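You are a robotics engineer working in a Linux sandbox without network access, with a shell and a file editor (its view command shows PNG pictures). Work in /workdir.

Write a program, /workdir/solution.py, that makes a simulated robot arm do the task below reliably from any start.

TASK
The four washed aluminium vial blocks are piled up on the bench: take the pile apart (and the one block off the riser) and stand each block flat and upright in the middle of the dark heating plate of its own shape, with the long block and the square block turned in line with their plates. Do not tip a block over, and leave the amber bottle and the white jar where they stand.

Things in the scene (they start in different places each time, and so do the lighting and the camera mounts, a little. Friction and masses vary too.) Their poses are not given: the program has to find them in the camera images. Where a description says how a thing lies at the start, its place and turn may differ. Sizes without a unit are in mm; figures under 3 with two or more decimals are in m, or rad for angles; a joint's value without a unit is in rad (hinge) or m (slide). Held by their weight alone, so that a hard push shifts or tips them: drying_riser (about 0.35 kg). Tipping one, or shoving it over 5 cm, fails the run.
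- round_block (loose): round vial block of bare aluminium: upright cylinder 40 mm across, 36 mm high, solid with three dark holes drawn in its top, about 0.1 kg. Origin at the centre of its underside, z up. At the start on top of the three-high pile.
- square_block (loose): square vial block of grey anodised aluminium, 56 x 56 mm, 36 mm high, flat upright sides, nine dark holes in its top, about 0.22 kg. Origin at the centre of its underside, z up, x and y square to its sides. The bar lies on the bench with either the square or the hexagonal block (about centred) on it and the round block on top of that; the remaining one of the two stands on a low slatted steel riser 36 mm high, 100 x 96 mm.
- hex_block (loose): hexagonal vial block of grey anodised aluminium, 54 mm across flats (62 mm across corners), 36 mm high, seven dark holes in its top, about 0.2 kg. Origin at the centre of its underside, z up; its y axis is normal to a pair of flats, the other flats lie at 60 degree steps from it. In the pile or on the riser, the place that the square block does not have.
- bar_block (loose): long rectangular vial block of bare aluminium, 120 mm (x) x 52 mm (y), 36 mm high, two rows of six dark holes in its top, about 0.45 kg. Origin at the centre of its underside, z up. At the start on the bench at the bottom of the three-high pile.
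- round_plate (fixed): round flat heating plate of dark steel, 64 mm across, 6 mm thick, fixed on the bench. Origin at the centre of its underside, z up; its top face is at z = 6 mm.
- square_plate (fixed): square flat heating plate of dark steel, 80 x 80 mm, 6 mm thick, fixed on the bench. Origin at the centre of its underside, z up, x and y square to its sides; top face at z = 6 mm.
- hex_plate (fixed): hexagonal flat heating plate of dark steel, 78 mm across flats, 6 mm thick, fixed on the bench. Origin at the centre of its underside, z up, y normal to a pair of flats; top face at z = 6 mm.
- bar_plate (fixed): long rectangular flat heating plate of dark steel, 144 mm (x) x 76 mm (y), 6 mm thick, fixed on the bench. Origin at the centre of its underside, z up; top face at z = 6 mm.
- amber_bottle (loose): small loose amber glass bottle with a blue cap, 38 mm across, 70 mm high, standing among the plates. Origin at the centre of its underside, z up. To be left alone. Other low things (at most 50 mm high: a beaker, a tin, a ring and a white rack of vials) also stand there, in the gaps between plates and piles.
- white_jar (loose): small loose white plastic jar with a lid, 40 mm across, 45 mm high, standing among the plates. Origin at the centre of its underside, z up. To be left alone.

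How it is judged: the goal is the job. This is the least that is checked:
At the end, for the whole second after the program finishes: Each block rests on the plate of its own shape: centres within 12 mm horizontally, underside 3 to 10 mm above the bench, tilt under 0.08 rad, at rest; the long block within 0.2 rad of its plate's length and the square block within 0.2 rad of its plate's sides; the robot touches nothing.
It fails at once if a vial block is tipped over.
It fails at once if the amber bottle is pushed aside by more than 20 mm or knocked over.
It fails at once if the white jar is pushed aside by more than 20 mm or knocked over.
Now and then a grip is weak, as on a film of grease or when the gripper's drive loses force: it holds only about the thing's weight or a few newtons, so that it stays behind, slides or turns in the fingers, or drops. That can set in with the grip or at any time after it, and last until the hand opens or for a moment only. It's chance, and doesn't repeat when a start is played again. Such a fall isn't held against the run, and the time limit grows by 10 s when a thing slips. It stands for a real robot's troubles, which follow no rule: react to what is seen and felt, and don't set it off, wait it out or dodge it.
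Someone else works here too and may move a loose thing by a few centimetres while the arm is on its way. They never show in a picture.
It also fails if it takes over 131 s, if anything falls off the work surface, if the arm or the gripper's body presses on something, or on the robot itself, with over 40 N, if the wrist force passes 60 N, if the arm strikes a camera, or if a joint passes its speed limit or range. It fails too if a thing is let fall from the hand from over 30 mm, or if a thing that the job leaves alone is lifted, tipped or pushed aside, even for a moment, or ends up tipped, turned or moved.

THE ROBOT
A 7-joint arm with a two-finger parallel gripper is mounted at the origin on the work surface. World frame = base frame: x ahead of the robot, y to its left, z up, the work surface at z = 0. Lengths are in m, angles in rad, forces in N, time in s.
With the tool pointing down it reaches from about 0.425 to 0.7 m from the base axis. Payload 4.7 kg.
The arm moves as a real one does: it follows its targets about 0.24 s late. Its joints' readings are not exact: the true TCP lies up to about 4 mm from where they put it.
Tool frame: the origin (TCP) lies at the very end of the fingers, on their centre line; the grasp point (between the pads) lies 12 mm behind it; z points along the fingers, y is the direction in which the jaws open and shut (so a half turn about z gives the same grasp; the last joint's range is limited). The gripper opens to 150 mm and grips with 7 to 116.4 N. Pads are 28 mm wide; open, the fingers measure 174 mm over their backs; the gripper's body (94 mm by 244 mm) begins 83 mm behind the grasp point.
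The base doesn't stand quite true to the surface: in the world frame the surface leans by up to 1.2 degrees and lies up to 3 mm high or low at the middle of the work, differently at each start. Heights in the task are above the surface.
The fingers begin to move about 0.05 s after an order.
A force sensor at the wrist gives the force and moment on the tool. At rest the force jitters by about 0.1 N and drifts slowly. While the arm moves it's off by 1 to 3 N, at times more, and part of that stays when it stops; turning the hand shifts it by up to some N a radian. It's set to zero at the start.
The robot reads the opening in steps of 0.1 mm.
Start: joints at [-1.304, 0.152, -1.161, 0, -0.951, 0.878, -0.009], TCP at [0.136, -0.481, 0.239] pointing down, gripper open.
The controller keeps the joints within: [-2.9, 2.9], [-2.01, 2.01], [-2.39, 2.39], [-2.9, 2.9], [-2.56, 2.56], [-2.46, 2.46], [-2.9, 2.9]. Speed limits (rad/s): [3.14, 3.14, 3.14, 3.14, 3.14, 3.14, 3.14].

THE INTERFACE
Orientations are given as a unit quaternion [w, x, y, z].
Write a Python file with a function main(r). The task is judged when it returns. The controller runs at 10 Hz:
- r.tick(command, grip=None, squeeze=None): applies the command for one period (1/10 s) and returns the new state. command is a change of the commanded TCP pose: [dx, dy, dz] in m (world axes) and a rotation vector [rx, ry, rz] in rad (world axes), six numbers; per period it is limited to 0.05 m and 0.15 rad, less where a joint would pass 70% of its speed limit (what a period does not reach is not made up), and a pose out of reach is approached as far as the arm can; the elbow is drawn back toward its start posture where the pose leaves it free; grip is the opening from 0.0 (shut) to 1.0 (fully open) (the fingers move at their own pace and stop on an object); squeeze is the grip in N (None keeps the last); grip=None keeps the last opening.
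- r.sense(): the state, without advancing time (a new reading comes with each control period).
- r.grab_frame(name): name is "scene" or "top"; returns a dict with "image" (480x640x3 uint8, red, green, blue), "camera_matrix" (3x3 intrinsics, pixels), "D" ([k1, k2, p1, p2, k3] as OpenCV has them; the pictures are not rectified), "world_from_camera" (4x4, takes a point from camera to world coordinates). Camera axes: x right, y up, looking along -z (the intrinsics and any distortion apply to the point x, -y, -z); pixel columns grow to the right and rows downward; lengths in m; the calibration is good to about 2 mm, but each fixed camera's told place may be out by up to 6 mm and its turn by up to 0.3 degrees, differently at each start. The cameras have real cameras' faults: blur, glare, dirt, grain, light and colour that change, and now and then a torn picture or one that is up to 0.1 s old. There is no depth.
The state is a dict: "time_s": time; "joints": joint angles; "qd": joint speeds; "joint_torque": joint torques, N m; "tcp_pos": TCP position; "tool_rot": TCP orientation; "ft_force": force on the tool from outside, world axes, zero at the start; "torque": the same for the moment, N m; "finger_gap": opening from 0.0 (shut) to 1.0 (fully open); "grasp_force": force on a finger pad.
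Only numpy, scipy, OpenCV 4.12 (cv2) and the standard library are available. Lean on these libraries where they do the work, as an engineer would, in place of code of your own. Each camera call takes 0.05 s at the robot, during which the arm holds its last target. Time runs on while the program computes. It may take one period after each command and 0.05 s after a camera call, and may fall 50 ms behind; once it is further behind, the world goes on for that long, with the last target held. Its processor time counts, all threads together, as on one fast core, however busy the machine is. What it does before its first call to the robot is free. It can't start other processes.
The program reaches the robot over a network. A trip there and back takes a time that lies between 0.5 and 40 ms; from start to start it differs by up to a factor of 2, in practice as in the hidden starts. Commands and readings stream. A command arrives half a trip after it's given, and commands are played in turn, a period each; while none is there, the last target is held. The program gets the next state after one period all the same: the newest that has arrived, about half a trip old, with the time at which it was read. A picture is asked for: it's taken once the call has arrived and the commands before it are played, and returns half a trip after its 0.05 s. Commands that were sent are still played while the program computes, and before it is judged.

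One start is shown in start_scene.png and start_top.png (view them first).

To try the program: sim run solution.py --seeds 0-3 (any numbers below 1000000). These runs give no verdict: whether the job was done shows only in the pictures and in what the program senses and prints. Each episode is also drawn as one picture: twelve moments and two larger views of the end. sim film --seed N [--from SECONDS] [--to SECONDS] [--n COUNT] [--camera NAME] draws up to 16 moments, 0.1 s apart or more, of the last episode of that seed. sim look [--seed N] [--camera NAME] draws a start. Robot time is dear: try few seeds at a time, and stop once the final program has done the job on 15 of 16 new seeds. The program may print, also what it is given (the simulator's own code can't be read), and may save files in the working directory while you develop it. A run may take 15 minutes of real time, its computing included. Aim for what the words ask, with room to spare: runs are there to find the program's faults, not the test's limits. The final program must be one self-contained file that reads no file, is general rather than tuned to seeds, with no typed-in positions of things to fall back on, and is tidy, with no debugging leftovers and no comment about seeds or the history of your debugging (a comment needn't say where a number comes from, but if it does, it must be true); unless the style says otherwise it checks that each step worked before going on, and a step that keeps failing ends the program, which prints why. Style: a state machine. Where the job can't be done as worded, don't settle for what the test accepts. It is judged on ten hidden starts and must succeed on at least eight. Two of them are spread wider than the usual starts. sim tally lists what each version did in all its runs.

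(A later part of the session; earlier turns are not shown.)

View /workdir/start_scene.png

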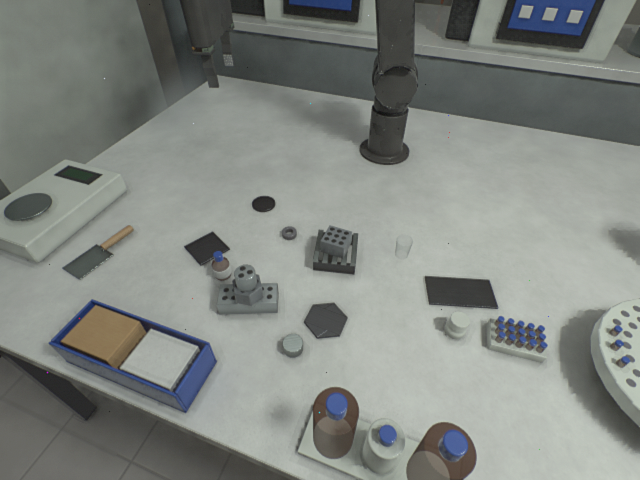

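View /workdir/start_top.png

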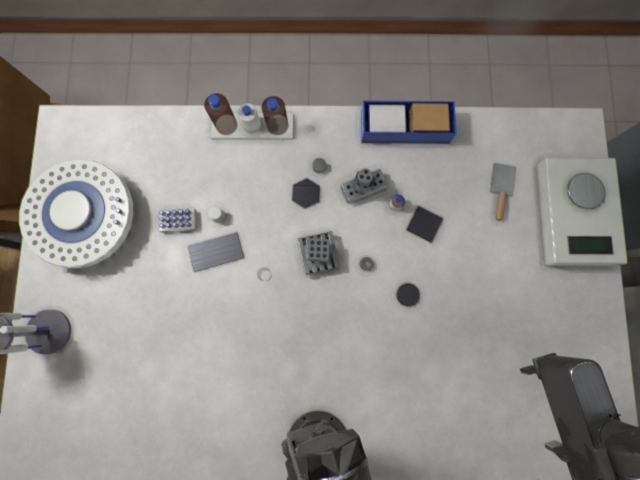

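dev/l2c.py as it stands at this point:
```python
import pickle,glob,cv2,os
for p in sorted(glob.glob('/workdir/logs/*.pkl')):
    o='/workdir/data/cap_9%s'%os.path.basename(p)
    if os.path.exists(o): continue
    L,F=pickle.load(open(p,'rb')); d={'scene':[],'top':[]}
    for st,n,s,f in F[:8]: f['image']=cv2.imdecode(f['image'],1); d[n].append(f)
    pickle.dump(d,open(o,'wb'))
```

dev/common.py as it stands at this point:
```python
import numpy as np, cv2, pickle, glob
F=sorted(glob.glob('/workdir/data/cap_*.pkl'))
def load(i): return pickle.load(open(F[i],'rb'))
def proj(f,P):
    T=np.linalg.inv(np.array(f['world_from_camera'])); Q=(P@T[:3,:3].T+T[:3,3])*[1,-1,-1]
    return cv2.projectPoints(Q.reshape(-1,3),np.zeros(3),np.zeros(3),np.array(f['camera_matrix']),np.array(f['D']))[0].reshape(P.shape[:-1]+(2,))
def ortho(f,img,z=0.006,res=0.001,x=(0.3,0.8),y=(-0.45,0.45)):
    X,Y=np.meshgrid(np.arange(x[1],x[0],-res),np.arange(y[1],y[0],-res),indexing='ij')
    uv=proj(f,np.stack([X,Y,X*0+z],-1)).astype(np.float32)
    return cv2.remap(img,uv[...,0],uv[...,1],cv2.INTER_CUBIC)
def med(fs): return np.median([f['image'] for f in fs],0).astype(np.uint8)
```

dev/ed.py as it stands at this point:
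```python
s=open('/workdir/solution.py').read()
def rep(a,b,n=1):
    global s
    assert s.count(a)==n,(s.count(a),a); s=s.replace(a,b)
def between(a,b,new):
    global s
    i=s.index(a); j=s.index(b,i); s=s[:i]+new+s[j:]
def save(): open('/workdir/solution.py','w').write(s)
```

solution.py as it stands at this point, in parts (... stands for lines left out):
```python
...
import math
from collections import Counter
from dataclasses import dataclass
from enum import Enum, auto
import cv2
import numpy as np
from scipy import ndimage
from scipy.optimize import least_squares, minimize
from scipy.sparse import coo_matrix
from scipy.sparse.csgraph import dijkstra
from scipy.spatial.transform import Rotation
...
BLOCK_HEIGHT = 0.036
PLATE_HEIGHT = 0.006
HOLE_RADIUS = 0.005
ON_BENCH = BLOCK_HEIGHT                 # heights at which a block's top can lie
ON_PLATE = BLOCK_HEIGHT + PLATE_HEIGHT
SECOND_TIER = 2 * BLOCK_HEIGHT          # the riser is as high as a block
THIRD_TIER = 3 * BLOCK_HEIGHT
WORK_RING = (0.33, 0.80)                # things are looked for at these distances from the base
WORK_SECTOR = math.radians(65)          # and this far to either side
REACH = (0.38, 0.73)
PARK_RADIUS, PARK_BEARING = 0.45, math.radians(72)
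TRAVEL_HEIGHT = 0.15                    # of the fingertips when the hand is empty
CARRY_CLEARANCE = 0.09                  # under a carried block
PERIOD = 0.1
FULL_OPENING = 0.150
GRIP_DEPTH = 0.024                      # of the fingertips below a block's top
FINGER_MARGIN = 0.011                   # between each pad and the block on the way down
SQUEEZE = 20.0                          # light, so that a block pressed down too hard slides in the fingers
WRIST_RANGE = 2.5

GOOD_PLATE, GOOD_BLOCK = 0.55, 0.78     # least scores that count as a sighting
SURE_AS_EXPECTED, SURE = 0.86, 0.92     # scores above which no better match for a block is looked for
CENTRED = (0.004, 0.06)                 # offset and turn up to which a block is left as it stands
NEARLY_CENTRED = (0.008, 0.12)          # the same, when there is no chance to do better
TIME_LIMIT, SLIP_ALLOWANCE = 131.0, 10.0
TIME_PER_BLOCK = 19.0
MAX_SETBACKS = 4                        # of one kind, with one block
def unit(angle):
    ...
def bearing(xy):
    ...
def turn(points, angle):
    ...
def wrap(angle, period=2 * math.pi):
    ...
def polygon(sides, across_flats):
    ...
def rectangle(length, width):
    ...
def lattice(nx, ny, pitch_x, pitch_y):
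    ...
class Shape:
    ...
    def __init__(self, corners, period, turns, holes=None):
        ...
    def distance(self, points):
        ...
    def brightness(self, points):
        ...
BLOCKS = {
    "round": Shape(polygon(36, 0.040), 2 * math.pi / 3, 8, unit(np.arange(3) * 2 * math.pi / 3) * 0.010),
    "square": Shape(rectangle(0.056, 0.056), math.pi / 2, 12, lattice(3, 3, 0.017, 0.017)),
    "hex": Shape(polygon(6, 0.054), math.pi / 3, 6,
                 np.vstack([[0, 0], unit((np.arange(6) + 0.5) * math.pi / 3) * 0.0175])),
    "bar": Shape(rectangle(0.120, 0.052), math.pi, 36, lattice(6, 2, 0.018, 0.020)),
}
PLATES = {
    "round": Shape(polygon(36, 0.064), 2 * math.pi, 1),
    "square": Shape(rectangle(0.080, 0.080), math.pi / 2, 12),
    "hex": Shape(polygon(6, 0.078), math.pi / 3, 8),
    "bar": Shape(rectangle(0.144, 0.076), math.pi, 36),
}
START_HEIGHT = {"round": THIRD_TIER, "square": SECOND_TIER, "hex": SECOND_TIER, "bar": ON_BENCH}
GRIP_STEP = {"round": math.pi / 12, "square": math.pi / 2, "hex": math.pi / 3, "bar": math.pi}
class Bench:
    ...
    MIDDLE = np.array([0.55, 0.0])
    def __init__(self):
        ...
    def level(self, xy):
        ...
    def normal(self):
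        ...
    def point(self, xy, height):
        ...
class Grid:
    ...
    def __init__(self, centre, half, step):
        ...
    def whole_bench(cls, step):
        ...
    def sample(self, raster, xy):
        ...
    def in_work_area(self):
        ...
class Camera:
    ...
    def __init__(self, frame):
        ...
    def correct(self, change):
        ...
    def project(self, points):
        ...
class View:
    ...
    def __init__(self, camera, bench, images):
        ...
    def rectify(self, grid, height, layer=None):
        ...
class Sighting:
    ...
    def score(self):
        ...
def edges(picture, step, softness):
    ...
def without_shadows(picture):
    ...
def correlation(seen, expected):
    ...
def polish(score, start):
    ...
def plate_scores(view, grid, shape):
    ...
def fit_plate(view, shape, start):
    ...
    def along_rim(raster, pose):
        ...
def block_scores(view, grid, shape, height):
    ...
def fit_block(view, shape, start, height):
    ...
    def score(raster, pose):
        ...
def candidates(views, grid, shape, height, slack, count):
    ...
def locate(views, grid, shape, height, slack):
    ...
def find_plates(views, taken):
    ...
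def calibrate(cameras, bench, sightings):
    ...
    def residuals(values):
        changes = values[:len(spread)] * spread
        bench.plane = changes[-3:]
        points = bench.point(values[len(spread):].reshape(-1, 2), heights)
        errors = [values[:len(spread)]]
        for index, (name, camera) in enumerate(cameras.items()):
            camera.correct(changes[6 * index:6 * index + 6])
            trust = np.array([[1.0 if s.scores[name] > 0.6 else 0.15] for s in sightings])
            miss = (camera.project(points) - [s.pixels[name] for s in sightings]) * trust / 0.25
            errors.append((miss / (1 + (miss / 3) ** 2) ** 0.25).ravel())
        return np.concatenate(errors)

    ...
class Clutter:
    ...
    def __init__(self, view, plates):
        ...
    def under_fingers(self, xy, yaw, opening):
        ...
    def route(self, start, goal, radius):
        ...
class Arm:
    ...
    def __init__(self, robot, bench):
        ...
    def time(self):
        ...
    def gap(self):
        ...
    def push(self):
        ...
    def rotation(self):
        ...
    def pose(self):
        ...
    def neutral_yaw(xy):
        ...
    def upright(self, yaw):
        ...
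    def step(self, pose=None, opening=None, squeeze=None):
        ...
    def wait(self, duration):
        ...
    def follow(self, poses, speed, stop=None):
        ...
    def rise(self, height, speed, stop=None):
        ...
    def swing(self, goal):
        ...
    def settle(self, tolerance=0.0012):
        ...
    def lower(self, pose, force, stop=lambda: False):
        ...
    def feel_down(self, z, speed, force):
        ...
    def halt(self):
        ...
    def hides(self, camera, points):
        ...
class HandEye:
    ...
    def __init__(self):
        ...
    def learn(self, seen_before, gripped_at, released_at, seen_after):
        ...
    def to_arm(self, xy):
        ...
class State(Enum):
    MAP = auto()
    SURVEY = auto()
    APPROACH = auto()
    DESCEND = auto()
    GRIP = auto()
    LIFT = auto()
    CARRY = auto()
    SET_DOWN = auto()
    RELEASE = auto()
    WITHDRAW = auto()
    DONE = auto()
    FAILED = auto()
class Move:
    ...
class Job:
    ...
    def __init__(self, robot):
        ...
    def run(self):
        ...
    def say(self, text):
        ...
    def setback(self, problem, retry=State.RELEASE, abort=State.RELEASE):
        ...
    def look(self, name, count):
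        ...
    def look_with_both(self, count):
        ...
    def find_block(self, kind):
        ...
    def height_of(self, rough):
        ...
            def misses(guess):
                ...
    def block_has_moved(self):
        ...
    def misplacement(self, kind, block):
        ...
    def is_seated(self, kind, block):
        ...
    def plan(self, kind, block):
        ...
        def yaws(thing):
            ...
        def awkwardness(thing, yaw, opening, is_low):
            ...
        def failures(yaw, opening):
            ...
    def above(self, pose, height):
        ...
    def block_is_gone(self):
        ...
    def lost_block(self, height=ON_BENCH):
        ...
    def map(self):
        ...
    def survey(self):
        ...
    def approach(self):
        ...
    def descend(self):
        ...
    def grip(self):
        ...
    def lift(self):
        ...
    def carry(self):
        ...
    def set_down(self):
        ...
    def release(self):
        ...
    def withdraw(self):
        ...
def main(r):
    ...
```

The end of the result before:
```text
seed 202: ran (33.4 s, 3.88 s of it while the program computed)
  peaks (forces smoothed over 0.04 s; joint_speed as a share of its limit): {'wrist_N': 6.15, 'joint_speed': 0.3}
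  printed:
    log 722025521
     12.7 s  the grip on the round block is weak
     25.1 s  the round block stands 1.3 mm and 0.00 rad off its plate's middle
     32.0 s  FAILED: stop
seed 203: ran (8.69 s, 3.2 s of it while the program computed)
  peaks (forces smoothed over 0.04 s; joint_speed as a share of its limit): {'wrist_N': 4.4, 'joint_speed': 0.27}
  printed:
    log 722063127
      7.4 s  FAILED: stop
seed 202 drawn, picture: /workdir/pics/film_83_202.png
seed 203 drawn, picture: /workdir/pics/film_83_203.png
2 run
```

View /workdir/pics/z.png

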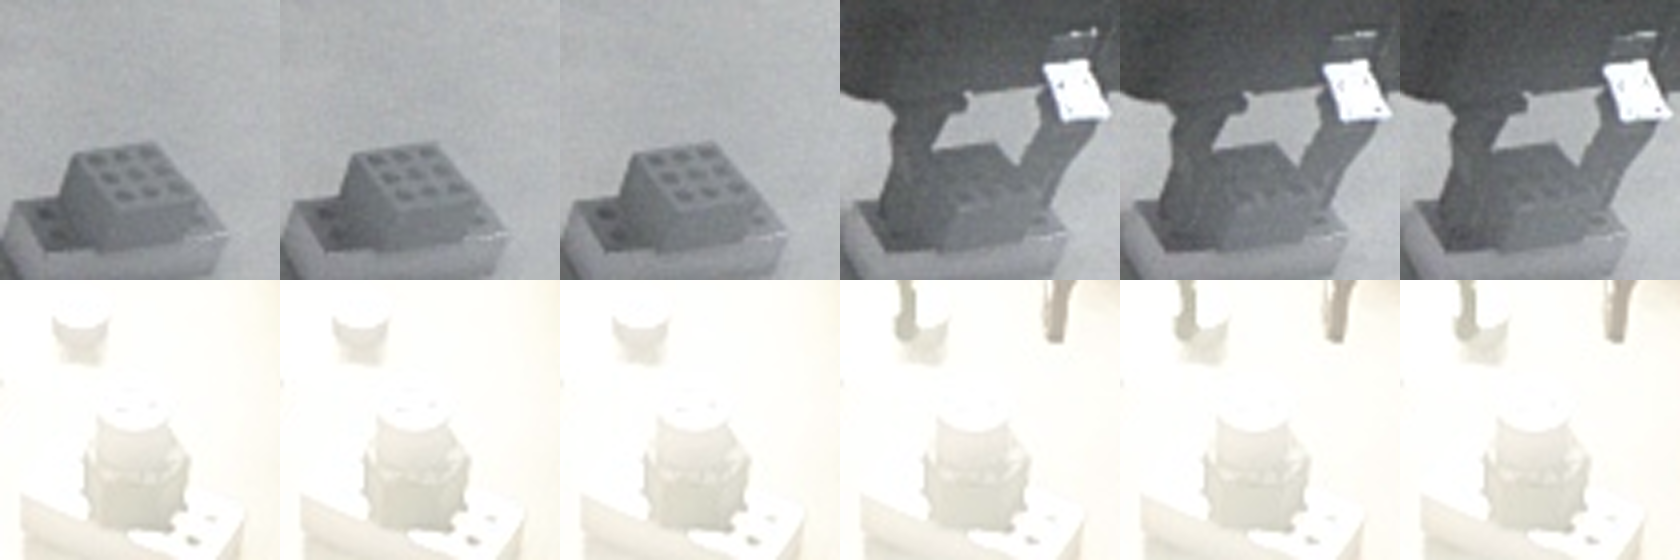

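```bash
cd /workdir; python3 dev/l2c.py; cd dev; cat > t4.py <<'E'
from common import *
import sys; sys.path.insert(0,'..'); import solution as S
from multiprocessing import Pool
st=pickle.load(open('exp.pkl','rb'))[0][0][2]
def run(d,bad,gain):
    rng=np.random.default_rng(0)
    class R:
        i=0
        def sense(s): return st
        def grab_frame(s,n):
            s.i+=1; f=d[n][s.i%4]
            if n==bad:
                im=f['image'].astype(float); im=255-(np.median(im)-im)*gain+rng.normal(0,1,im.shape)+10
                f=dict(f,image=im.clip(0,255).astype(np.uint8))
            return f
    j=S.Job(R()); msg=[]; j.say=msg.append
    if j.map()!=S.State.SURVEY: return msg[0]
    j.survey()
    if not j.move: return msg[0]
    return np.array([j.bench.point(p.xy,.006) for p in (j.plates[k] for k in S.PLATES)]+[j.move.pick[:3]]),j
def one(i):
    d=load(i); ref,j=run(d,None,0); s='%d '%i
    if i>=len(F)-2: s+=str([np.round(list(p.scores.values()),2) for p in [*j.plates.values(),j.move.block]])
    for bad in ('scene','top'):
        for gain in (.4,.0):
            r=run(d,bad,gain)
            s+='| %s '%(r if isinstance(r,str) else 'xy %4.1f z %4.1f'%(np.linalg.norm((r[0]-ref)[:,:2],axis=1).max()*1e3,np.abs(r[0]-ref)[:,2].max()*1e3))
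    return s
if __name__=='__main__':
    for s in Pool(4).map(one,list(range(0,56,2))+[len(F)-2,len(F)-1]): print(s)
E
OMP_NUM_THREADS=1 OPENBLAS_NUM_THREADS=1 python3 t4.py
```

```text
0 | xy  0.9 z  0.6 | xy 15.6 z  9.4 | xy  0.7 z  0.3 | cannot see the hex block 
2 | xy  0.4 z  0.5 | xy 13.4 z  5.7 | xy  0.6 z  0.2 | cannot see the hex block 
4 | xy  0.5 z  0.6 | xy  8.7 z 13.1 | xy  0.3 z  0.0 | xy  8.2 z  5.7 
6 | xy  0.2 z  0.2 | xy 10.1 z  5.2 | xy  0.6 z  0.2 | cannot see the hex plate 
8 | xy  0.8 z  1.8 | xy 13.3 z  3.0 | xy  0.4 z  0.2 | cannot see the square block 
10 | xy  0.2 z  0.2 | xy  9.6 z  4.8 | xy  0.6 z  0.4 | cannot see the hex block 
12 | xy  0.8 z  1.6 | xy 11.6 z  5.6 | cannot see the square plate | cannot see the square plate 
14 | xy  0.2 z  0.2 | xy 20.1 z 12.5 | xy  0.6 z  0.3 | xy  7.2 z  6.9 
16 | xy  1.0 z  1.4 | xy 11.2 z  7.7 | xy  0.8 z  0.3 | xy  6.6 z  1.0 
18 | xy  1.0 z  0.5 | xy  8.5 z 13.2 | xy  0.2 z  0.1 | xy 13.6 z  3.0 
20 | xy  0.2 z  0.4 | xy  6.4 z  7.9 | xy  0.2 z  0.1 | xy 13.2 z  6.6 
22 | xy  0.5 z  0.9 | xy 13.7 z  4.6 | xy  0.7 z  0.8 | cannot see the square plate 
24 | xy  0.9 z  0.5 | xy  7.6 z 11.1 | xy  0.8 z  0.3 | xy 10.6 z  7.3 
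26 | xy  0.6 z  0.2 | xy  2.3 z 12.7 | xy  1.6 z  0.3 | xy  5.7 z  1.1 
28 | xy  0.9 z  0.3 | xy 11.7 z 12.9 | xy  0.7 z  0.3 | xy 16.9 z  1.9 
30 | xy  0.1 z  0.1 | xy  5.7 z  4.0 | xy  0.4 z  0.3 | xy 35.9 z 11.4 
32 | xy  0.1 z  0.0 | cannot see the bar plate | xy  1.6 z  0.8 | xy 24.9 z  7.5 
34 | xy  1.2 z  2.0 | xy 17.7 z  4.9 | xy  0.7 z  0.1 | xy 25.8 z 11.7 
36 | xy  0.3 z  0.3 | xy 21.6 z  7.5 | xy  0.3 z  0.1 | xy 27.0 z 11.3 
38 | xy  0.6 z  0.9 | xy  3.9 z 11.7 | xy  0.4 z  0.1 | cannot see the bar plate 
40 | xy  0.4 z  0.3 | xy 22.0 z  8.2 | xy  0.9 z  0.3 | xy 17.4 z 12.1 
42 | xy  0.5 z  0.1 | xy  6.2 z 21.4 | xy  0.4 z  0.1 | xy 19.0 z  7.9 
44 | xy  0.3 z  0.1 | xy 16.1 z 13.1 | xy  0.3 z  0.2 | xy 19.1 z  8.5 
46 | xy  0.7 z  0.2 | xy  4.2 z 10.1 | xy  0.3 z  0.1 | xy 21.8 z  8.6 
48 | xy  0.2 z  0.3 | cannot see the hex block | xy  0.1 z  0.1 | xy 20.9 z  9.5 
50 | xy  0.1 z  0.1 | xy 21.7 z  2.3 | xy  0.5 z  0.5 | xy  7.3 z  2.3 
52 | xy  2.8 z  2.3 | xy  9.5 z 14.7 | xy  0.6 z  0.4 | cannot see the hex block 
54 | cannot see the hex plate | cannot see the hex plate | xy  0.1 z  0.1 | xy 16.6 z  7.4 
64 [array([0.86, 0.8 ]), array([0.84, 0.82]), array([0.81, 0.77]), array([0.8 , 0.77]), array([0.91, 0.98])]| xy  1.0 z  2.0 | xy 15.7 z  6.7 | xy  0.2 z  0.2 | xy 19.0 z  8.2 
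65 [array([0.92, 0.94]), array([0.87, 0.83]), array([0.67, 0.89]), array([0.6 , 0.89]), array([0.43, 0.99])]| xy  0.6 z  0.2 | xy  5.0 z  7.2 | xy  0.3 z  0.0 | cannot see the round block
```

```bash
cd /workdir/dev; python3 - <<'E'
from ed import *
rep("trust = np.array([[1.0 if s.scores[name] > 0.6 else 0.15] for s in sightings])","trust = np.interp([[s.scores[name]] for s in sightings], [0.4, 0.55, 0.65], [0.0, 0.15, 1.0])")
rep("GOOD_PLATE, GOOD_BLOCK = 0.55, 0.78 ","GOOD_PLATE, GOOD_BLOCK = 0.50, 0.78 ")
save()
E
OMP_NUM_THREADS=1 OPENBLAS_NUM_THREADS=1 python3 t4.py | cut -c1-150
```

```text
0 | xy  2.4 z  1.5 | xy  7.3 z  2.8 | xy  0.8 z  0.4 | cannot see the hex block 
2 | xy  0.4 z  0.4 | xy  3.3 z  3.0 | xy  0.5 z  0.2 | cannot see the hex block 
4 | xy  0.6 z  0.7 | xy  6.8 z  5.1 | xy  0.3 z  0.0 | xy 10.8 z  5.1 
6 | xy  0.3 z  0.3 | xy  2.4 z  1.9 | xy  0.6 z  0.2 | cannot see the hex plate 
8 | xy  0.8 z  1.2 | xy  2.3 z  3.1 | xy  0.4 z  0.2 | cannot see the square block 
10 | xy  0.3 z  0.2 | xy  3.8 z  3.0 | xy  0.6 z  0.4 | cannot see the hex block 
12 | xy  1.0 z  3.2 | xy  1.6 z  7.3 | xy 297.8 z 36.7 | cannot see the square plate 
14 | xy  0.1 z  0.2 | xy  1.7 z  2.8 | xy  0.6 z  0.3 | xy  5.6 z  2.8 
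16 | xy  1.4 z  1.0 | xy  6.5 z  2.4 | xy  1.0 z  0.4 | xy  8.3 z  2.4 
18 | xy  1.1 z  0.4 | xy  1.0 z  5.1 | xy  0.2 z  0.1 | xy 10.8 z  5.1 
20 | xy  0.2 z  0.4 | xy  5.1 z  4.4 | xy  0.4 z  0.1 | xy  8.5 z  4.4 
22 | xy  0.3 z  0.4 | xy  4.6 z  2.5 | xy  0.4 z  0.1 | cannot see the square plate 
24 | xy  1.2 z  0.4 | xy  9.9 z  1.4 | xy  0.9 z  0.4 | xy  9.3 z  1.4 
26 | xy  0.9 z  0.5 | xy  6.8 z  5.9 | xy  1.2 z  0.2 | xy  7.0 z  5.9 
28 | xy  1.0 z  0.4 | xy  5.4 z  2.7 | xy  0.7 z  0.2 | xy  6.1 z  2.7 
30 | xy  0.1 z  0.1 | xy  9.3 z  4.6 | xy  0.4 z  0.4 | xy 19.3 z  4.6 
32 | xy  0.1 z  0.0 | xy  5.2 z  3.8 | xy  1.6 z  1.0 | xy  7.6 z  3.8 
34 | xy  0.8 z  1.5 | xy 10.1 z  5.4 | xy  0.7 z  0.1 | xy  7.7 z  5.4 
36 | xy  0.3 z  0.3 | xy  8.1 z  3.8 | xy  0.3 z  0.1 | xy  5.3 z  3.8 
38 | xy  0.6 z  1.1 | xy  6.4 z  3.8 | xy  0.4 z  0.1 | cannot see the bar plate 
40 | xy  0.6 z  0.7 | xy  2.0 z  1.7 | xy  1.2 z  0.5 | xy  2.0 z  1.7 
42 | xy  0.5 z  0.1 | xy  5.0 z  5.4 | xy  0.5 z  0.1 | xy 10.1 z  5.4 
44 | xy  0.3 z  0.1 | xy  6.0 z  6.4 | xy  0.3 z  0.2 | xy  8.0 z  6.4 
46 | xy  0.8 z  0.2 | xy  5.2 z  5.5 | xy  0.3 z  0.1 | xy 13.3 z  5.5 
48 | xy  0.2 z  0.3 | cannot see the hex block | xy  0.1 z  0.1 | xy 17.2 z  7.6 
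50 | xy  0.1 z  0.1 | xy  7.2 z  4.9 | xy  0.5 z  0.5 | xy  7.6 z  4.9 
52 | xy  3.0 z  2.1 | xy  3.9 z  1.9 | xy  0.6 z  0.4 | cannot see the hex block 
54 | cannot see the hex plate | cannot see the hex plate | xy  0.2 z  0.2 | xy  9.9 z  5.6 
64 [array([0.86, 0.8 ]), array([0.84, 0.82]), array([0.81, 0.77]), array([0.8 , 0.77]), array([0.91, 0.98])]| xy  1.0 z  0.9 | xy  0.9 z  1.3 | xy  0.
65 [array([0.92, 0.94]), array([0.87, 0.83]), array([0.67, 0.89]), array([0.6 , 0.89]), array([0.42, 0.99])]| xy  0.3 z  0.2 | xy  7.1 z  4.9 | xy  0.
```

```bash
cd /workdir; sed -i 's/GOOD_BLOCK = 0.50, 0.78/GOOD_BLOCK = 0.55, 0.78/' solution.py; sim run solution.py --seeds 300-307 | grep -v printed: | tee f1.txt
```

```text
seed 300: ran (74.27 s, 4.03 s of it while the program computed)
  peaks (forces smoothed over 0.04 s; joint_speed as a share of its limit): {'wrist_N': 10.3, 'joint_speed': 0.41}
     21.1 s  the round block stands 0.6 mm and 0.00 rad off its plate's middle
     38.6 s  the square block stands 2.9 mm and 0.01 rad off its plate's middle
     55.0 s  the hex block stands 0.8 mm and 0.00 rad off its plate's middle
     73.0 s  the bar block stands 2.0 mm and 0.00 rad off its plate's middle
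     73.0 s  done: all four blocks stand on their plates
seed 301: ran (77.62 s, 4.04 s of it while the program computed)
  peaks (forces smoothed over 0.04 s; joint_speed as a share of its limit): {'wrist_N': 15.63, 'joint_speed': 0.62}
     22.1 s  the round block stands 1.3 mm and 0.00 rad off its plate's middle
     39.1 s  the square block stands 1.6 mm and 0.01 rad off its plate's middle
     48.7 s  the grip on the hex block is weak
     58.8 s  the hex block stands 2.9 mm and 0.01 rad off its plate's middle
     76.3 s  the bar block stands 2.5 mm and 0.01 rad off its plate's middle
     76.3 s  done: all four blocks stand on their plates
seed 302: ran (80.78 s, 4.53 s of it while the program computed)
  peaks (forces smoothed over 0.04 s; joint_speed as a share of its limit): {'wrist_N': 12.49, 'joint_speed': 0.43}
     23.5 s  the round block stands 2.9 mm and 0.00 rad off its plate's middle
     41.0 s  the square block stands 1.6 mm and 0.00 rad off its plate's middle
     59.0 s  the hex block stands 0.6 mm and 0.01 rad off its plate's middle
     79.5 s  the bar block stands 3.2 mm and 0.00 rad off its plate's middle
     79.5 s  done: all four blocks stand on their plates
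seed 303: ran (76.36 s, 4.02 s of it while the program computed)
  peaks (forces smoothed over 0.04 s; joint_speed as a share of its limit): {'wrist_N': 7.8, 'joint_speed': 0.43}
     21.2 s  the round block stands 3.4 mm and 0.00 rad off its plate's middle
     39.3 s  the square block stands 3.9 mm and 0.00 rad off its plate's middle
     56.2 s  the hex block stands 0.5 mm and 0.00 rad off its plate's middle
     75.1 s  the bar block stands 1.0 mm and 0.00 rad off its plate's middle
     75.1 s  done: all four blocks stand on their plates
seed 304: ran (80.34 s, 4.03 s of it while the program computed)
  peaks (forces smoothed over 0.04 s; joint_speed as a share of its limit): {'wrist_N': 12.34, 'joint_speed': 0.35}
     24.6 s  the round block stands 1.6 mm and 0.00 rad off its plate's middle
     43.1 s  the square block stands 2.0 mm and 0.01 rad off its plate's middle
     59.4 s  the hex block stands 1.8 mm and 0.00 rad off its plate's middle
     79.0 s  the bar block stands 1.8 mm and 0.01 rad off its plate's middle
     79.0 s  done: all four blocks stand on their plates
seed 305: ran (95.21 s, 4.06 s of it while the program computed)
  peaks (forces smoothed over 0.04 s; joint_speed as a share of its limit): {'wrist_N': 11.29, 'joint_speed': 0.56}
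     21.1 s  the round block stands 5.2 mm and 0.00 rad off its plate's middle
     21.1 s  the round block needs centring
     35.0 s  the round block stands 3.3 mm and 0.00 rad off its plate's middle
     53.2 s  the square block stands 2.7 mm and 0.00 rad off its plate's middle
     73.5 s  the hex block stands 0.3 mm and 0.00 rad off its plate's middle
     93.9 s  the bar block stands 0.6 mm and 0.00 rad off its plate's middle
     93.9 s  done: all four blocks stand on their plates
seed 306: ran (97.75 s, 4.27 s of it while the program computed)
  peaks (forces smoothed over 0.04 s; joint_speed as a share of its limit): {'wrist_N': 9.47, 'joint_speed': 0.58}
     22.9 s  the round block stands 4.1 mm and 0.00 rad off its plate's middle
     22.9 s  the round block needs centring
     38.8 s  the round block stands 1.1 mm and 0.00 rad off its plate's middle
     58.9 s  the square block stands 1.3 mm and 0.00 rad off its plate's middle
     78.0 s  the hex block stands 3.2 mm and 0.00 rad off its plate's middle
     96.5 s  the bar block stands 2.6 mm and 0.00 rad off its plate's middle
     96.5 s  done: all four blocks stand on their plates
seed 307: ran (96.79 s, 4.5 s of it while the program computed)
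  peaks (forces smoothed over 0.04 s; joint_speed as a share of its limit): {'wrist_N': 14.33, 'joint_speed': 0.37}
     24.9 s  the round block stands 6.8 mm and 0.00 rad off its plate's middle
     24.9 s  the round block needs centring
     39.5 s  the round block stands 0.9 mm and 0.00 rad off its plate's middle
     58.7 s  the square block stands 2.5 mm and 0.00 rad off its plate's middle
     76.6 s  the hex block stands 2.9 mm and 0.01 rad off its plate's middle
     95.5 s  the bar block stands 0.5 mm and 0.00 rad off its plate's middle
     95.5 s  done: all four blocks stand on their plates
seed 300 drawn, picture: /workdir/pics/film_91_300.png
seed 301 drawn, picture: /workdir/pics/film_91_301.png
seed 302 drawn, picture: /workdir/pics/film_91_302.png
seed 303 drawn, picture: /workdir/pics/film_91_303.png
seed 304 drawn, picture: /workdir/pics/film_91_304.png
seed 305 drawn, picture: /workdir/pics/film_91_305.png
seed 306 drawn, picture: /workdir/pics/film_91_306.png
seed 307 drawn, picture: /workdir/pics/film_91_307.png
8 run
```

```bash
cd /workdir; sim run solution.py --seeds 308-315 | grep -v printed: | tee f2.txt; python3 - <<'E'
import cv2,glob,numpy as np
fs=sorted(glob.glob('/workdir/pics/film_*_3[01]?.png'),key=lambda f:f[-7:])
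for g in (0,1):
    ims=[]
    for f in fs[g*8:g*8+8]:
        im=cv2.imread(f); a=im[675:,:600][80:330,110:510]; b=im[675:,600:][150:400,40:580]
        im=np.hstack([a,b]); cv2.putText(im,f[-7:-4],(5,240),0,.7,(0,0,255),2); ims.append(im)
    cv2.imwrite(f'/workdir/pics/end{g}.png',np.vstack([np.hstack(ims[k:k+2]) for k in range(0,8,2)]))
E
```

View /workdir/pics/end0.png

View /workdir/pics/end1.png

```text
seed 308: ran (76.58 s, 4.33 s of it while the program computed)
  peaks (forces smoothed over 0.04 s; joint_speed as a share of its limit): {'wrist_N': 10.14, 'joint_speed': 0.31}
     21.4 s  the round block stands 1.1 mm and 0.00 rad off its plate's middle
     38.1 s  the square block stands 0.1 mm and 0.00 rad off its plate's middle
     56.3 s  the hex block stands 0.5 mm and 0.00 rad off its plate's middle
     75.3 s  the bar block stands 1.5 mm and 0.01 rad off its plate's middle
     75.3 s  done: all four blocks stand on their plates
seed 309: ran (100.63 s, 4.55 s of it while the program computed)
  peaks (forces smoothed over 0.04 s; joint_speed as a share of its limit): {'wrist_N': 11.28, 'joint_speed': 0.47}
     24.7 s  the round block stands 1.9 mm and 0.00 rad off its plate's middle
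     43.1 s  the square block stands 5.2 mm and 0.01 rad off its plate's middle
     43.1 s  the square block needs centring
     59.9 s  the square block stands 2.8 mm and 0.01 rad off its plate's middle
     78.8 s  the hex block stands 2.6 mm and 0.01 rad off its plate's middle
     99.3 s  the bar block stands 7.7 mm and 0.01 rad off its plate's middle
     99.3 s  done: all four blocks stand on their plates
seed 310: ran (79.24 s, 4.44 s of it while the program computed)
  peaks (forces smoothed over 0.04 s; joint_speed as a share of its limit): {'wrist_N': 10.53, 'joint_speed': 0.53}
     24.8 s  the round block stands 1.7 mm and 0.00 rad off its plate's middle
     42.1 s  the square block stands 1.7 mm and 0.01 rad off its plate's middle
     59.0 s  the hex block stands 1.3 mm and 0.01 rad off its plate's middle
     77.9 s  the bar block stands 2.2 mm and 0.00 rad off its plate's middle
     77.9 s  done: all four blocks stand on their plates
seed 311: ran (112.64 s, 5.12 s of it while the program computed)
  peaks (forces smoothed over 0.04 s; joint_speed as a share of its limit): {'wrist_N': 9.44, 'joint_speed': 0.54}
     23.2 s  the round block stands 0.9 mm and 0.00 rad off its plate's middle
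     42.3 s  the square block stands 2.1 mm and 0.00 rad off its plate's middle
     62.8 s  the hex block stands 2.8 mm and 0.00 rad off its plate's middle
     73.8 s  the grip on the bar block is weak
     75.6 s  the bar block slipped out of the fingers
     96.5 s  the bar block stands 5.3 mm and 0.01 rad off its plate's middle
     96.5 s  the bar block needs centring
    111.3 s  the bar block stands 1.4 mm and 0.00 rad off its plate's middle
    111.3 s  done: all four blocks stand on their plates
seed 312: ran (79.2 s, 4.35 s of it while the program computed)
  peaks (forces smoothed over 0.04 s; joint_speed as a share of its limit): {'wrist_N': 12.15, 'joint_speed': 0.41}
     21.8 s  the round block stands 2.4 mm and 0.00 rad off its plate's middle
     39.9 s  the square block stands 0.8 mm and 0.01 rad off its plate's middle
     58.9 s  the hex block stands 0.4 mm and 0.00 rad off its plate's middle
     77.9 s  the bar block stands 3.9 mm and 0.01 rad off its plate's middle
     77.9 s  done: all four blocks stand on their plates
seed 313: ran (101.78 s, 4.27 s of it while the program computed)
  peaks (forces smoothed over 0.04 s; joint_speed as a share of its limit): {'wrist_N': 10.84, 'joint_speed': 0.53}
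     26.1 s  the round block stands 6.4 mm and 0.00 rad off its plate's middle
     26.1 s  the round block needs centring
     40.5 s  the round block stands 0.7 mm and 0.00 rad off its plate's middle
     59.4 s  the square block stands 3.1 mm and 0.01 rad off its plate's middle
     78.9 s  the hex block stands 1.7 mm and 0.02 rad off its plate's middle
    100.5 s  the bar block stands 1.8 mm and 0.00 rad off its plate's middle
    100.5 s  done: all four blocks stand on their plates
seed 314: ran (78.28 s, 4.04 s of it while the program computed)
  peaks (forces smoothed over 0.04 s; joint_speed as a share of its limit): {'wrist_N': 10.9, 'joint_speed': 0.36}
     22.5 s  the round block stands 0.3 mm and 0.00 rad off its plate's middle
     41.0 s  the square block stands 1.1 mm and 0.01 rad off its plate's middle
     59.5 s  the hex block stands 1.4 mm and 0.00 rad off its plate's middle
     77.0 s  the bar block stands 0.3 mm and 0.00 rad off its plate's middle
     77.0 s  done: all four blocks stand on their plates
seed 315: ran (90.57 s, 4.12 s of it while the program computed)
  peaks (forces smoothed over 0.04 s; joint_speed as a share of its limit): {'wrist_N': 15.33, 'joint_speed': 0.48}
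     21.0 s  the round block stands 0.8 mm and 0.00 rad off its plate's middle
     37.2 s  the square block stands 4.5 mm and 0.01 rad off its plate's middle
     37.2 s  the square block needs centring
     51.2 s  the square block stands 1.6 mm and 0.01 rad off its plate's middle
     70.6 s  the hex block stands 2.7 mm and 0.01 rad off its plate's middle
     89.3 s  the bar block stands 1.5 mm and 0.00 rad off its plate's middle
     89.3 s  done: all four blocks stand on their plates
seed 308 drawn, picture: /workdir/pics/film_99_308.png
seed 309 drawn, picture: /workdir/pics/film_99_309.png
seed 310 drawn, picture: /workdir/pics/film_99_310.png
seed 311 drawn, picture: /workdir/pics/film_99_311.png
seed 312 drawn, picture: /workdir/pics/film_99_312.png
seed 313 drawn, picture: /workdir/pics/film_99_313.png
seed 314 drawn, picture: /workdir/pics/film_99_314.png
seed 315 drawn, picture: /workdir/pics/film_99_315.png
8 run
```

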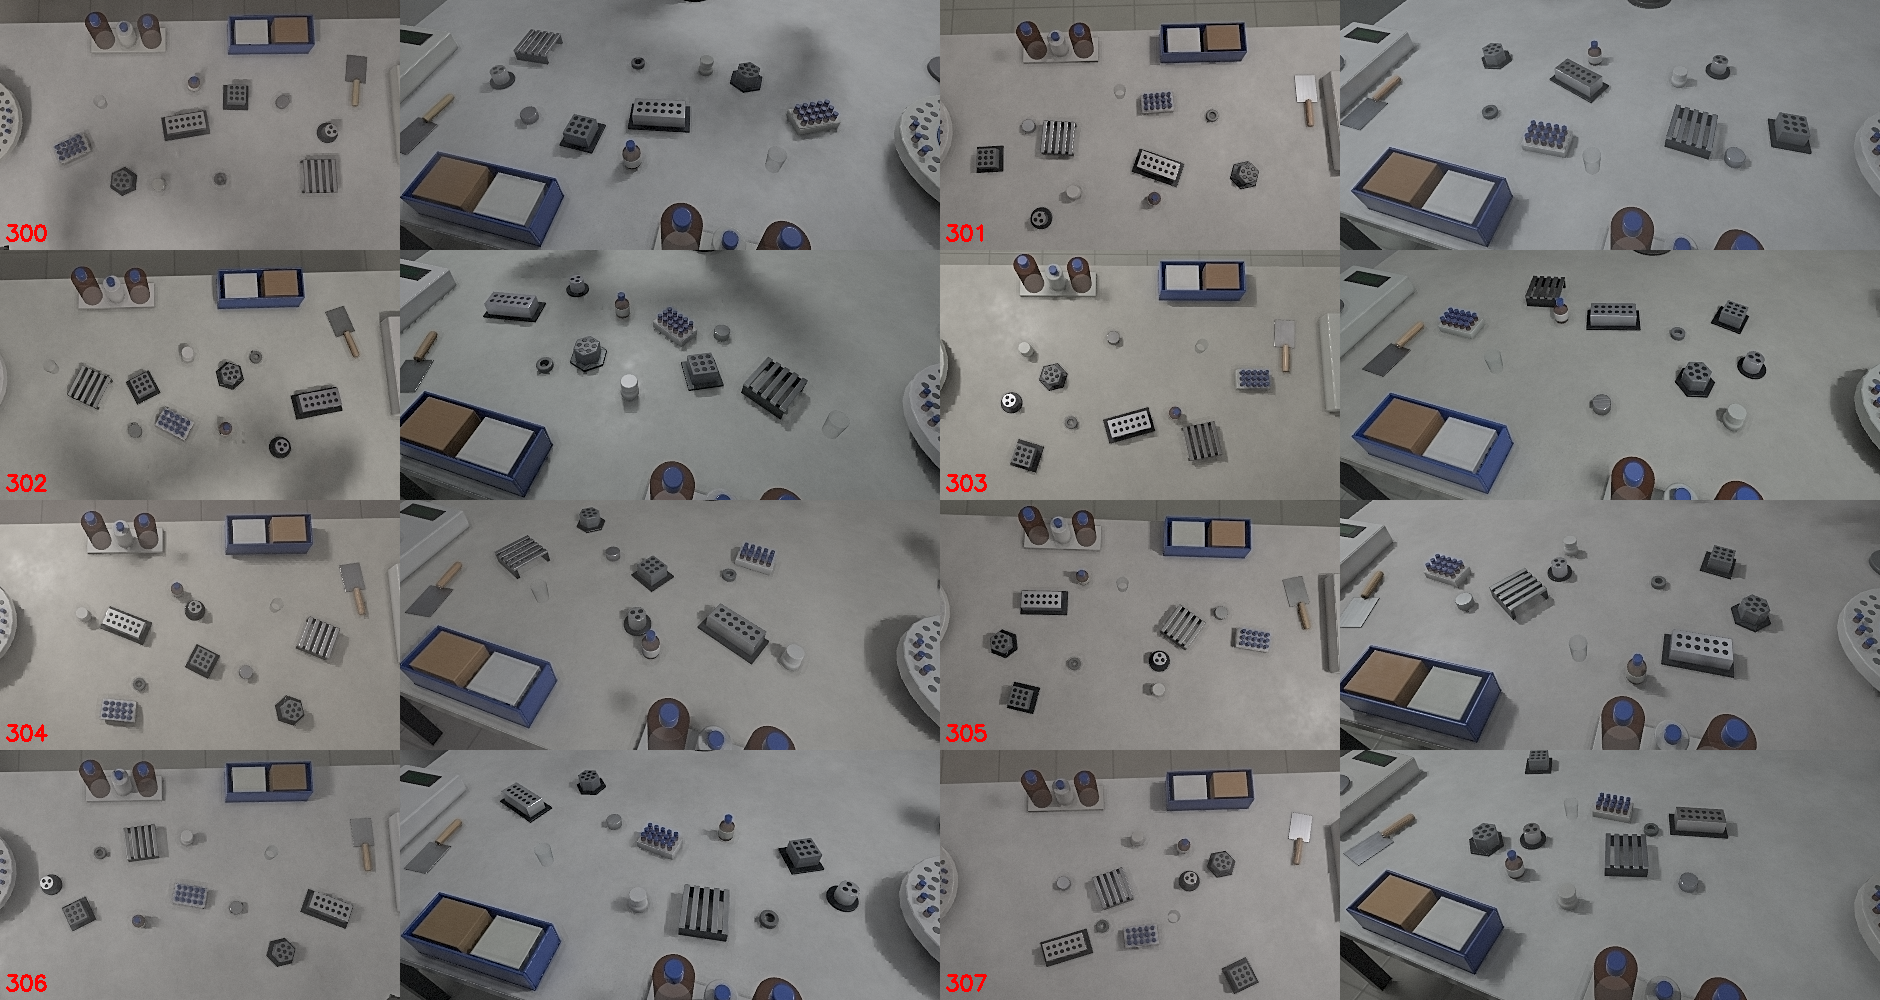

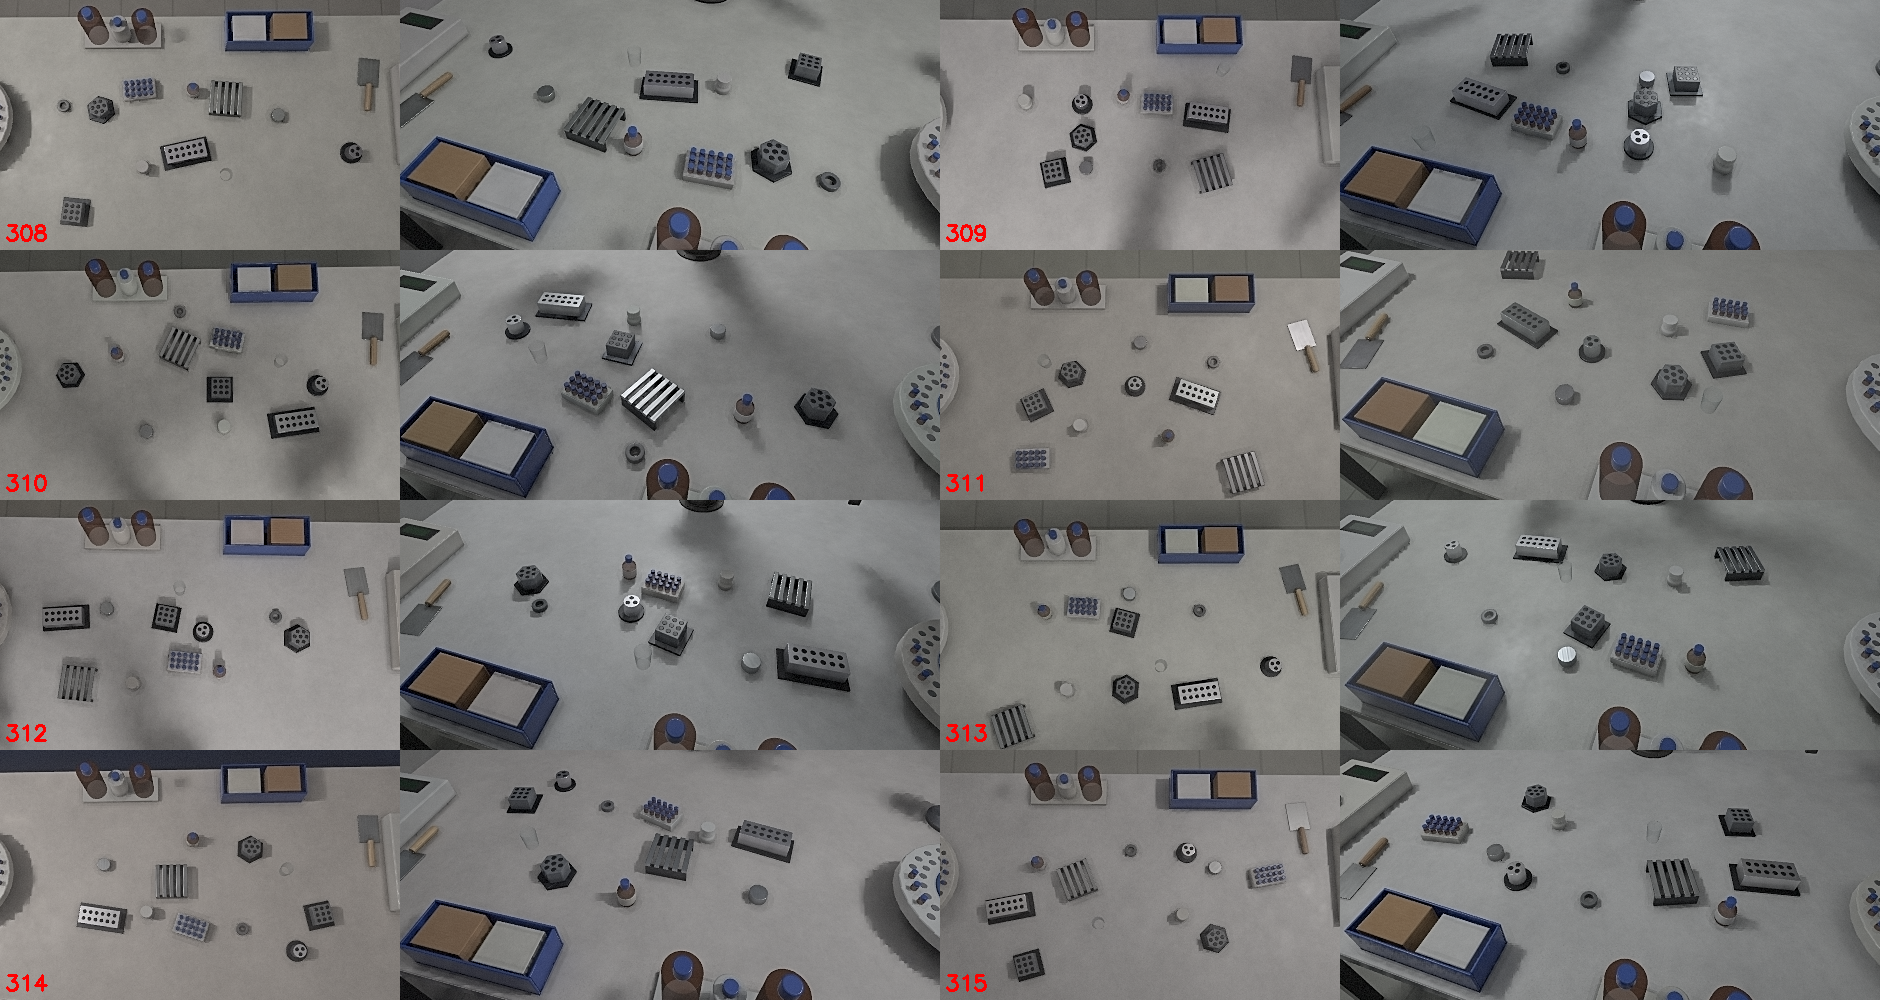

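```bash
cd /workdir; grep -n -i "dbg\|seed\|open(\|pickle" solution.py; wc -l solution.py; sim tally solution.py; sim tally | tail -30; rm -rf __pycache__
```

```text
976 solution.py
version 1, dev/cap.py: 2 runs, on seeds 0-1; peak wrist force 4 N, highest fall 0 mm, largest shift of a thing to be left alone 0 mm
version 2, dev/cap.py: 54 runs, on seeds 2-23,100-131; peak wrist force 5 N, highest fall 0 mm, largest shift of a thing to be left alone 0 mm
version 3, dev/exp.py: 1 runs, on seeds 0; peak wrist force 30 N, highest fall 0 mm, largest shift of a thing to be left alone 0 mm
version 4, dev/wrap.py: 2 runs, on seeds 0-1; peak wrist force 11 N, highest fall 0 mm, largest shift of a thing to be left alone 0 mm
version 5, dev/wrap.py: 12 runs, on seeds 2-12; peak wrist force 60 N, highest fall 40 mm, largest shift of a thing to be left alone 0 mm
version 6, dev/inj1.py: 1 runs, on seeds 3; peak wrist force 19 N, highest fall 0 mm, largest shift of a thing to be left alone 0 mm
version 7, dev/inj2.py: 1 runs, on seeds 3; peak wrist force 9 N, highest fall 1 mm, largest shift of a thing to be left alone 0 mm
version 8, solution.py: 8 runs, on seeds 200-207; peak wrist force 15 N, highest fall 0 mm, largest shift of a thing to be left alone 0 mm
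version 9, dev/inj3.py: 2 runs, on seeds 202-203; peak wrist force 6 N, highest fall 0 mm, largest shift of a thing to be left alone 0 mm
version 10, solution.py as it stands: 16 runs, on seeds 300-315; peak wrist force 16 N, highest fall 0 mm, largest shift of a thing to be left alone 0 mm
version 1, dev/cap.py: 2 runs, on seeds 0-1; peak wrist force 4 N, highest fall 0 mm, largest shift of a thing to be left alone 0 mm
version 2, dev/cap.py: 54 runs, on seeds 2-23,100-131; peak wrist force 5 N, highest fall 0 mm, largest shift of a thing to be left alone 0 mm
version 3, dev/exp.py: 1 runs, on seeds 0; peak wrist force 30 N, highest fall 0 mm, largest shift of a thing to be left alone 0 mm
version 4, dev/wrap.py: 2 runs, on seeds 0-1; peak wrist force 11 N, highest fall 0 mm, largest shift of a thing to be left alone 0 mm
version 5, dev/wrap.py: 12 runs, on seeds 2-12; peak wrist force 60 N, highest fall 40 mm, largest shift of a thing to be left alone 0 mm
version 6, dev/inj1.py: 1 runs, on seeds 3; peak wrist force 19 N, highest fall 0 mm, largest shift of a thing to be left alone 0 mm
version 7, dev/inj2.py: 1 runs, on seeds 3; peak wrist force 9 N, highest fall 1 mm, largest shift of a thing to be left alone 0 mm
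version 8, solution.py: 8 runs, on seeds 200-207; peak wrist force 15 N, highest fall 0 mm, largest shift of a thing to be left alone 0 mm
version 9, dev/inj3.py: 2 runs, on seeds 202-203; peak wrist force 6 N, highest fall 0 mm, largest shift of a thing to be left alone 0 mm
version 10, solution.py as it stands: 16 runs, on seeds 300-315; peak wrist force 16 N, highest fall 0 mm, largest shift of a thing to be left alone 0 mm
```

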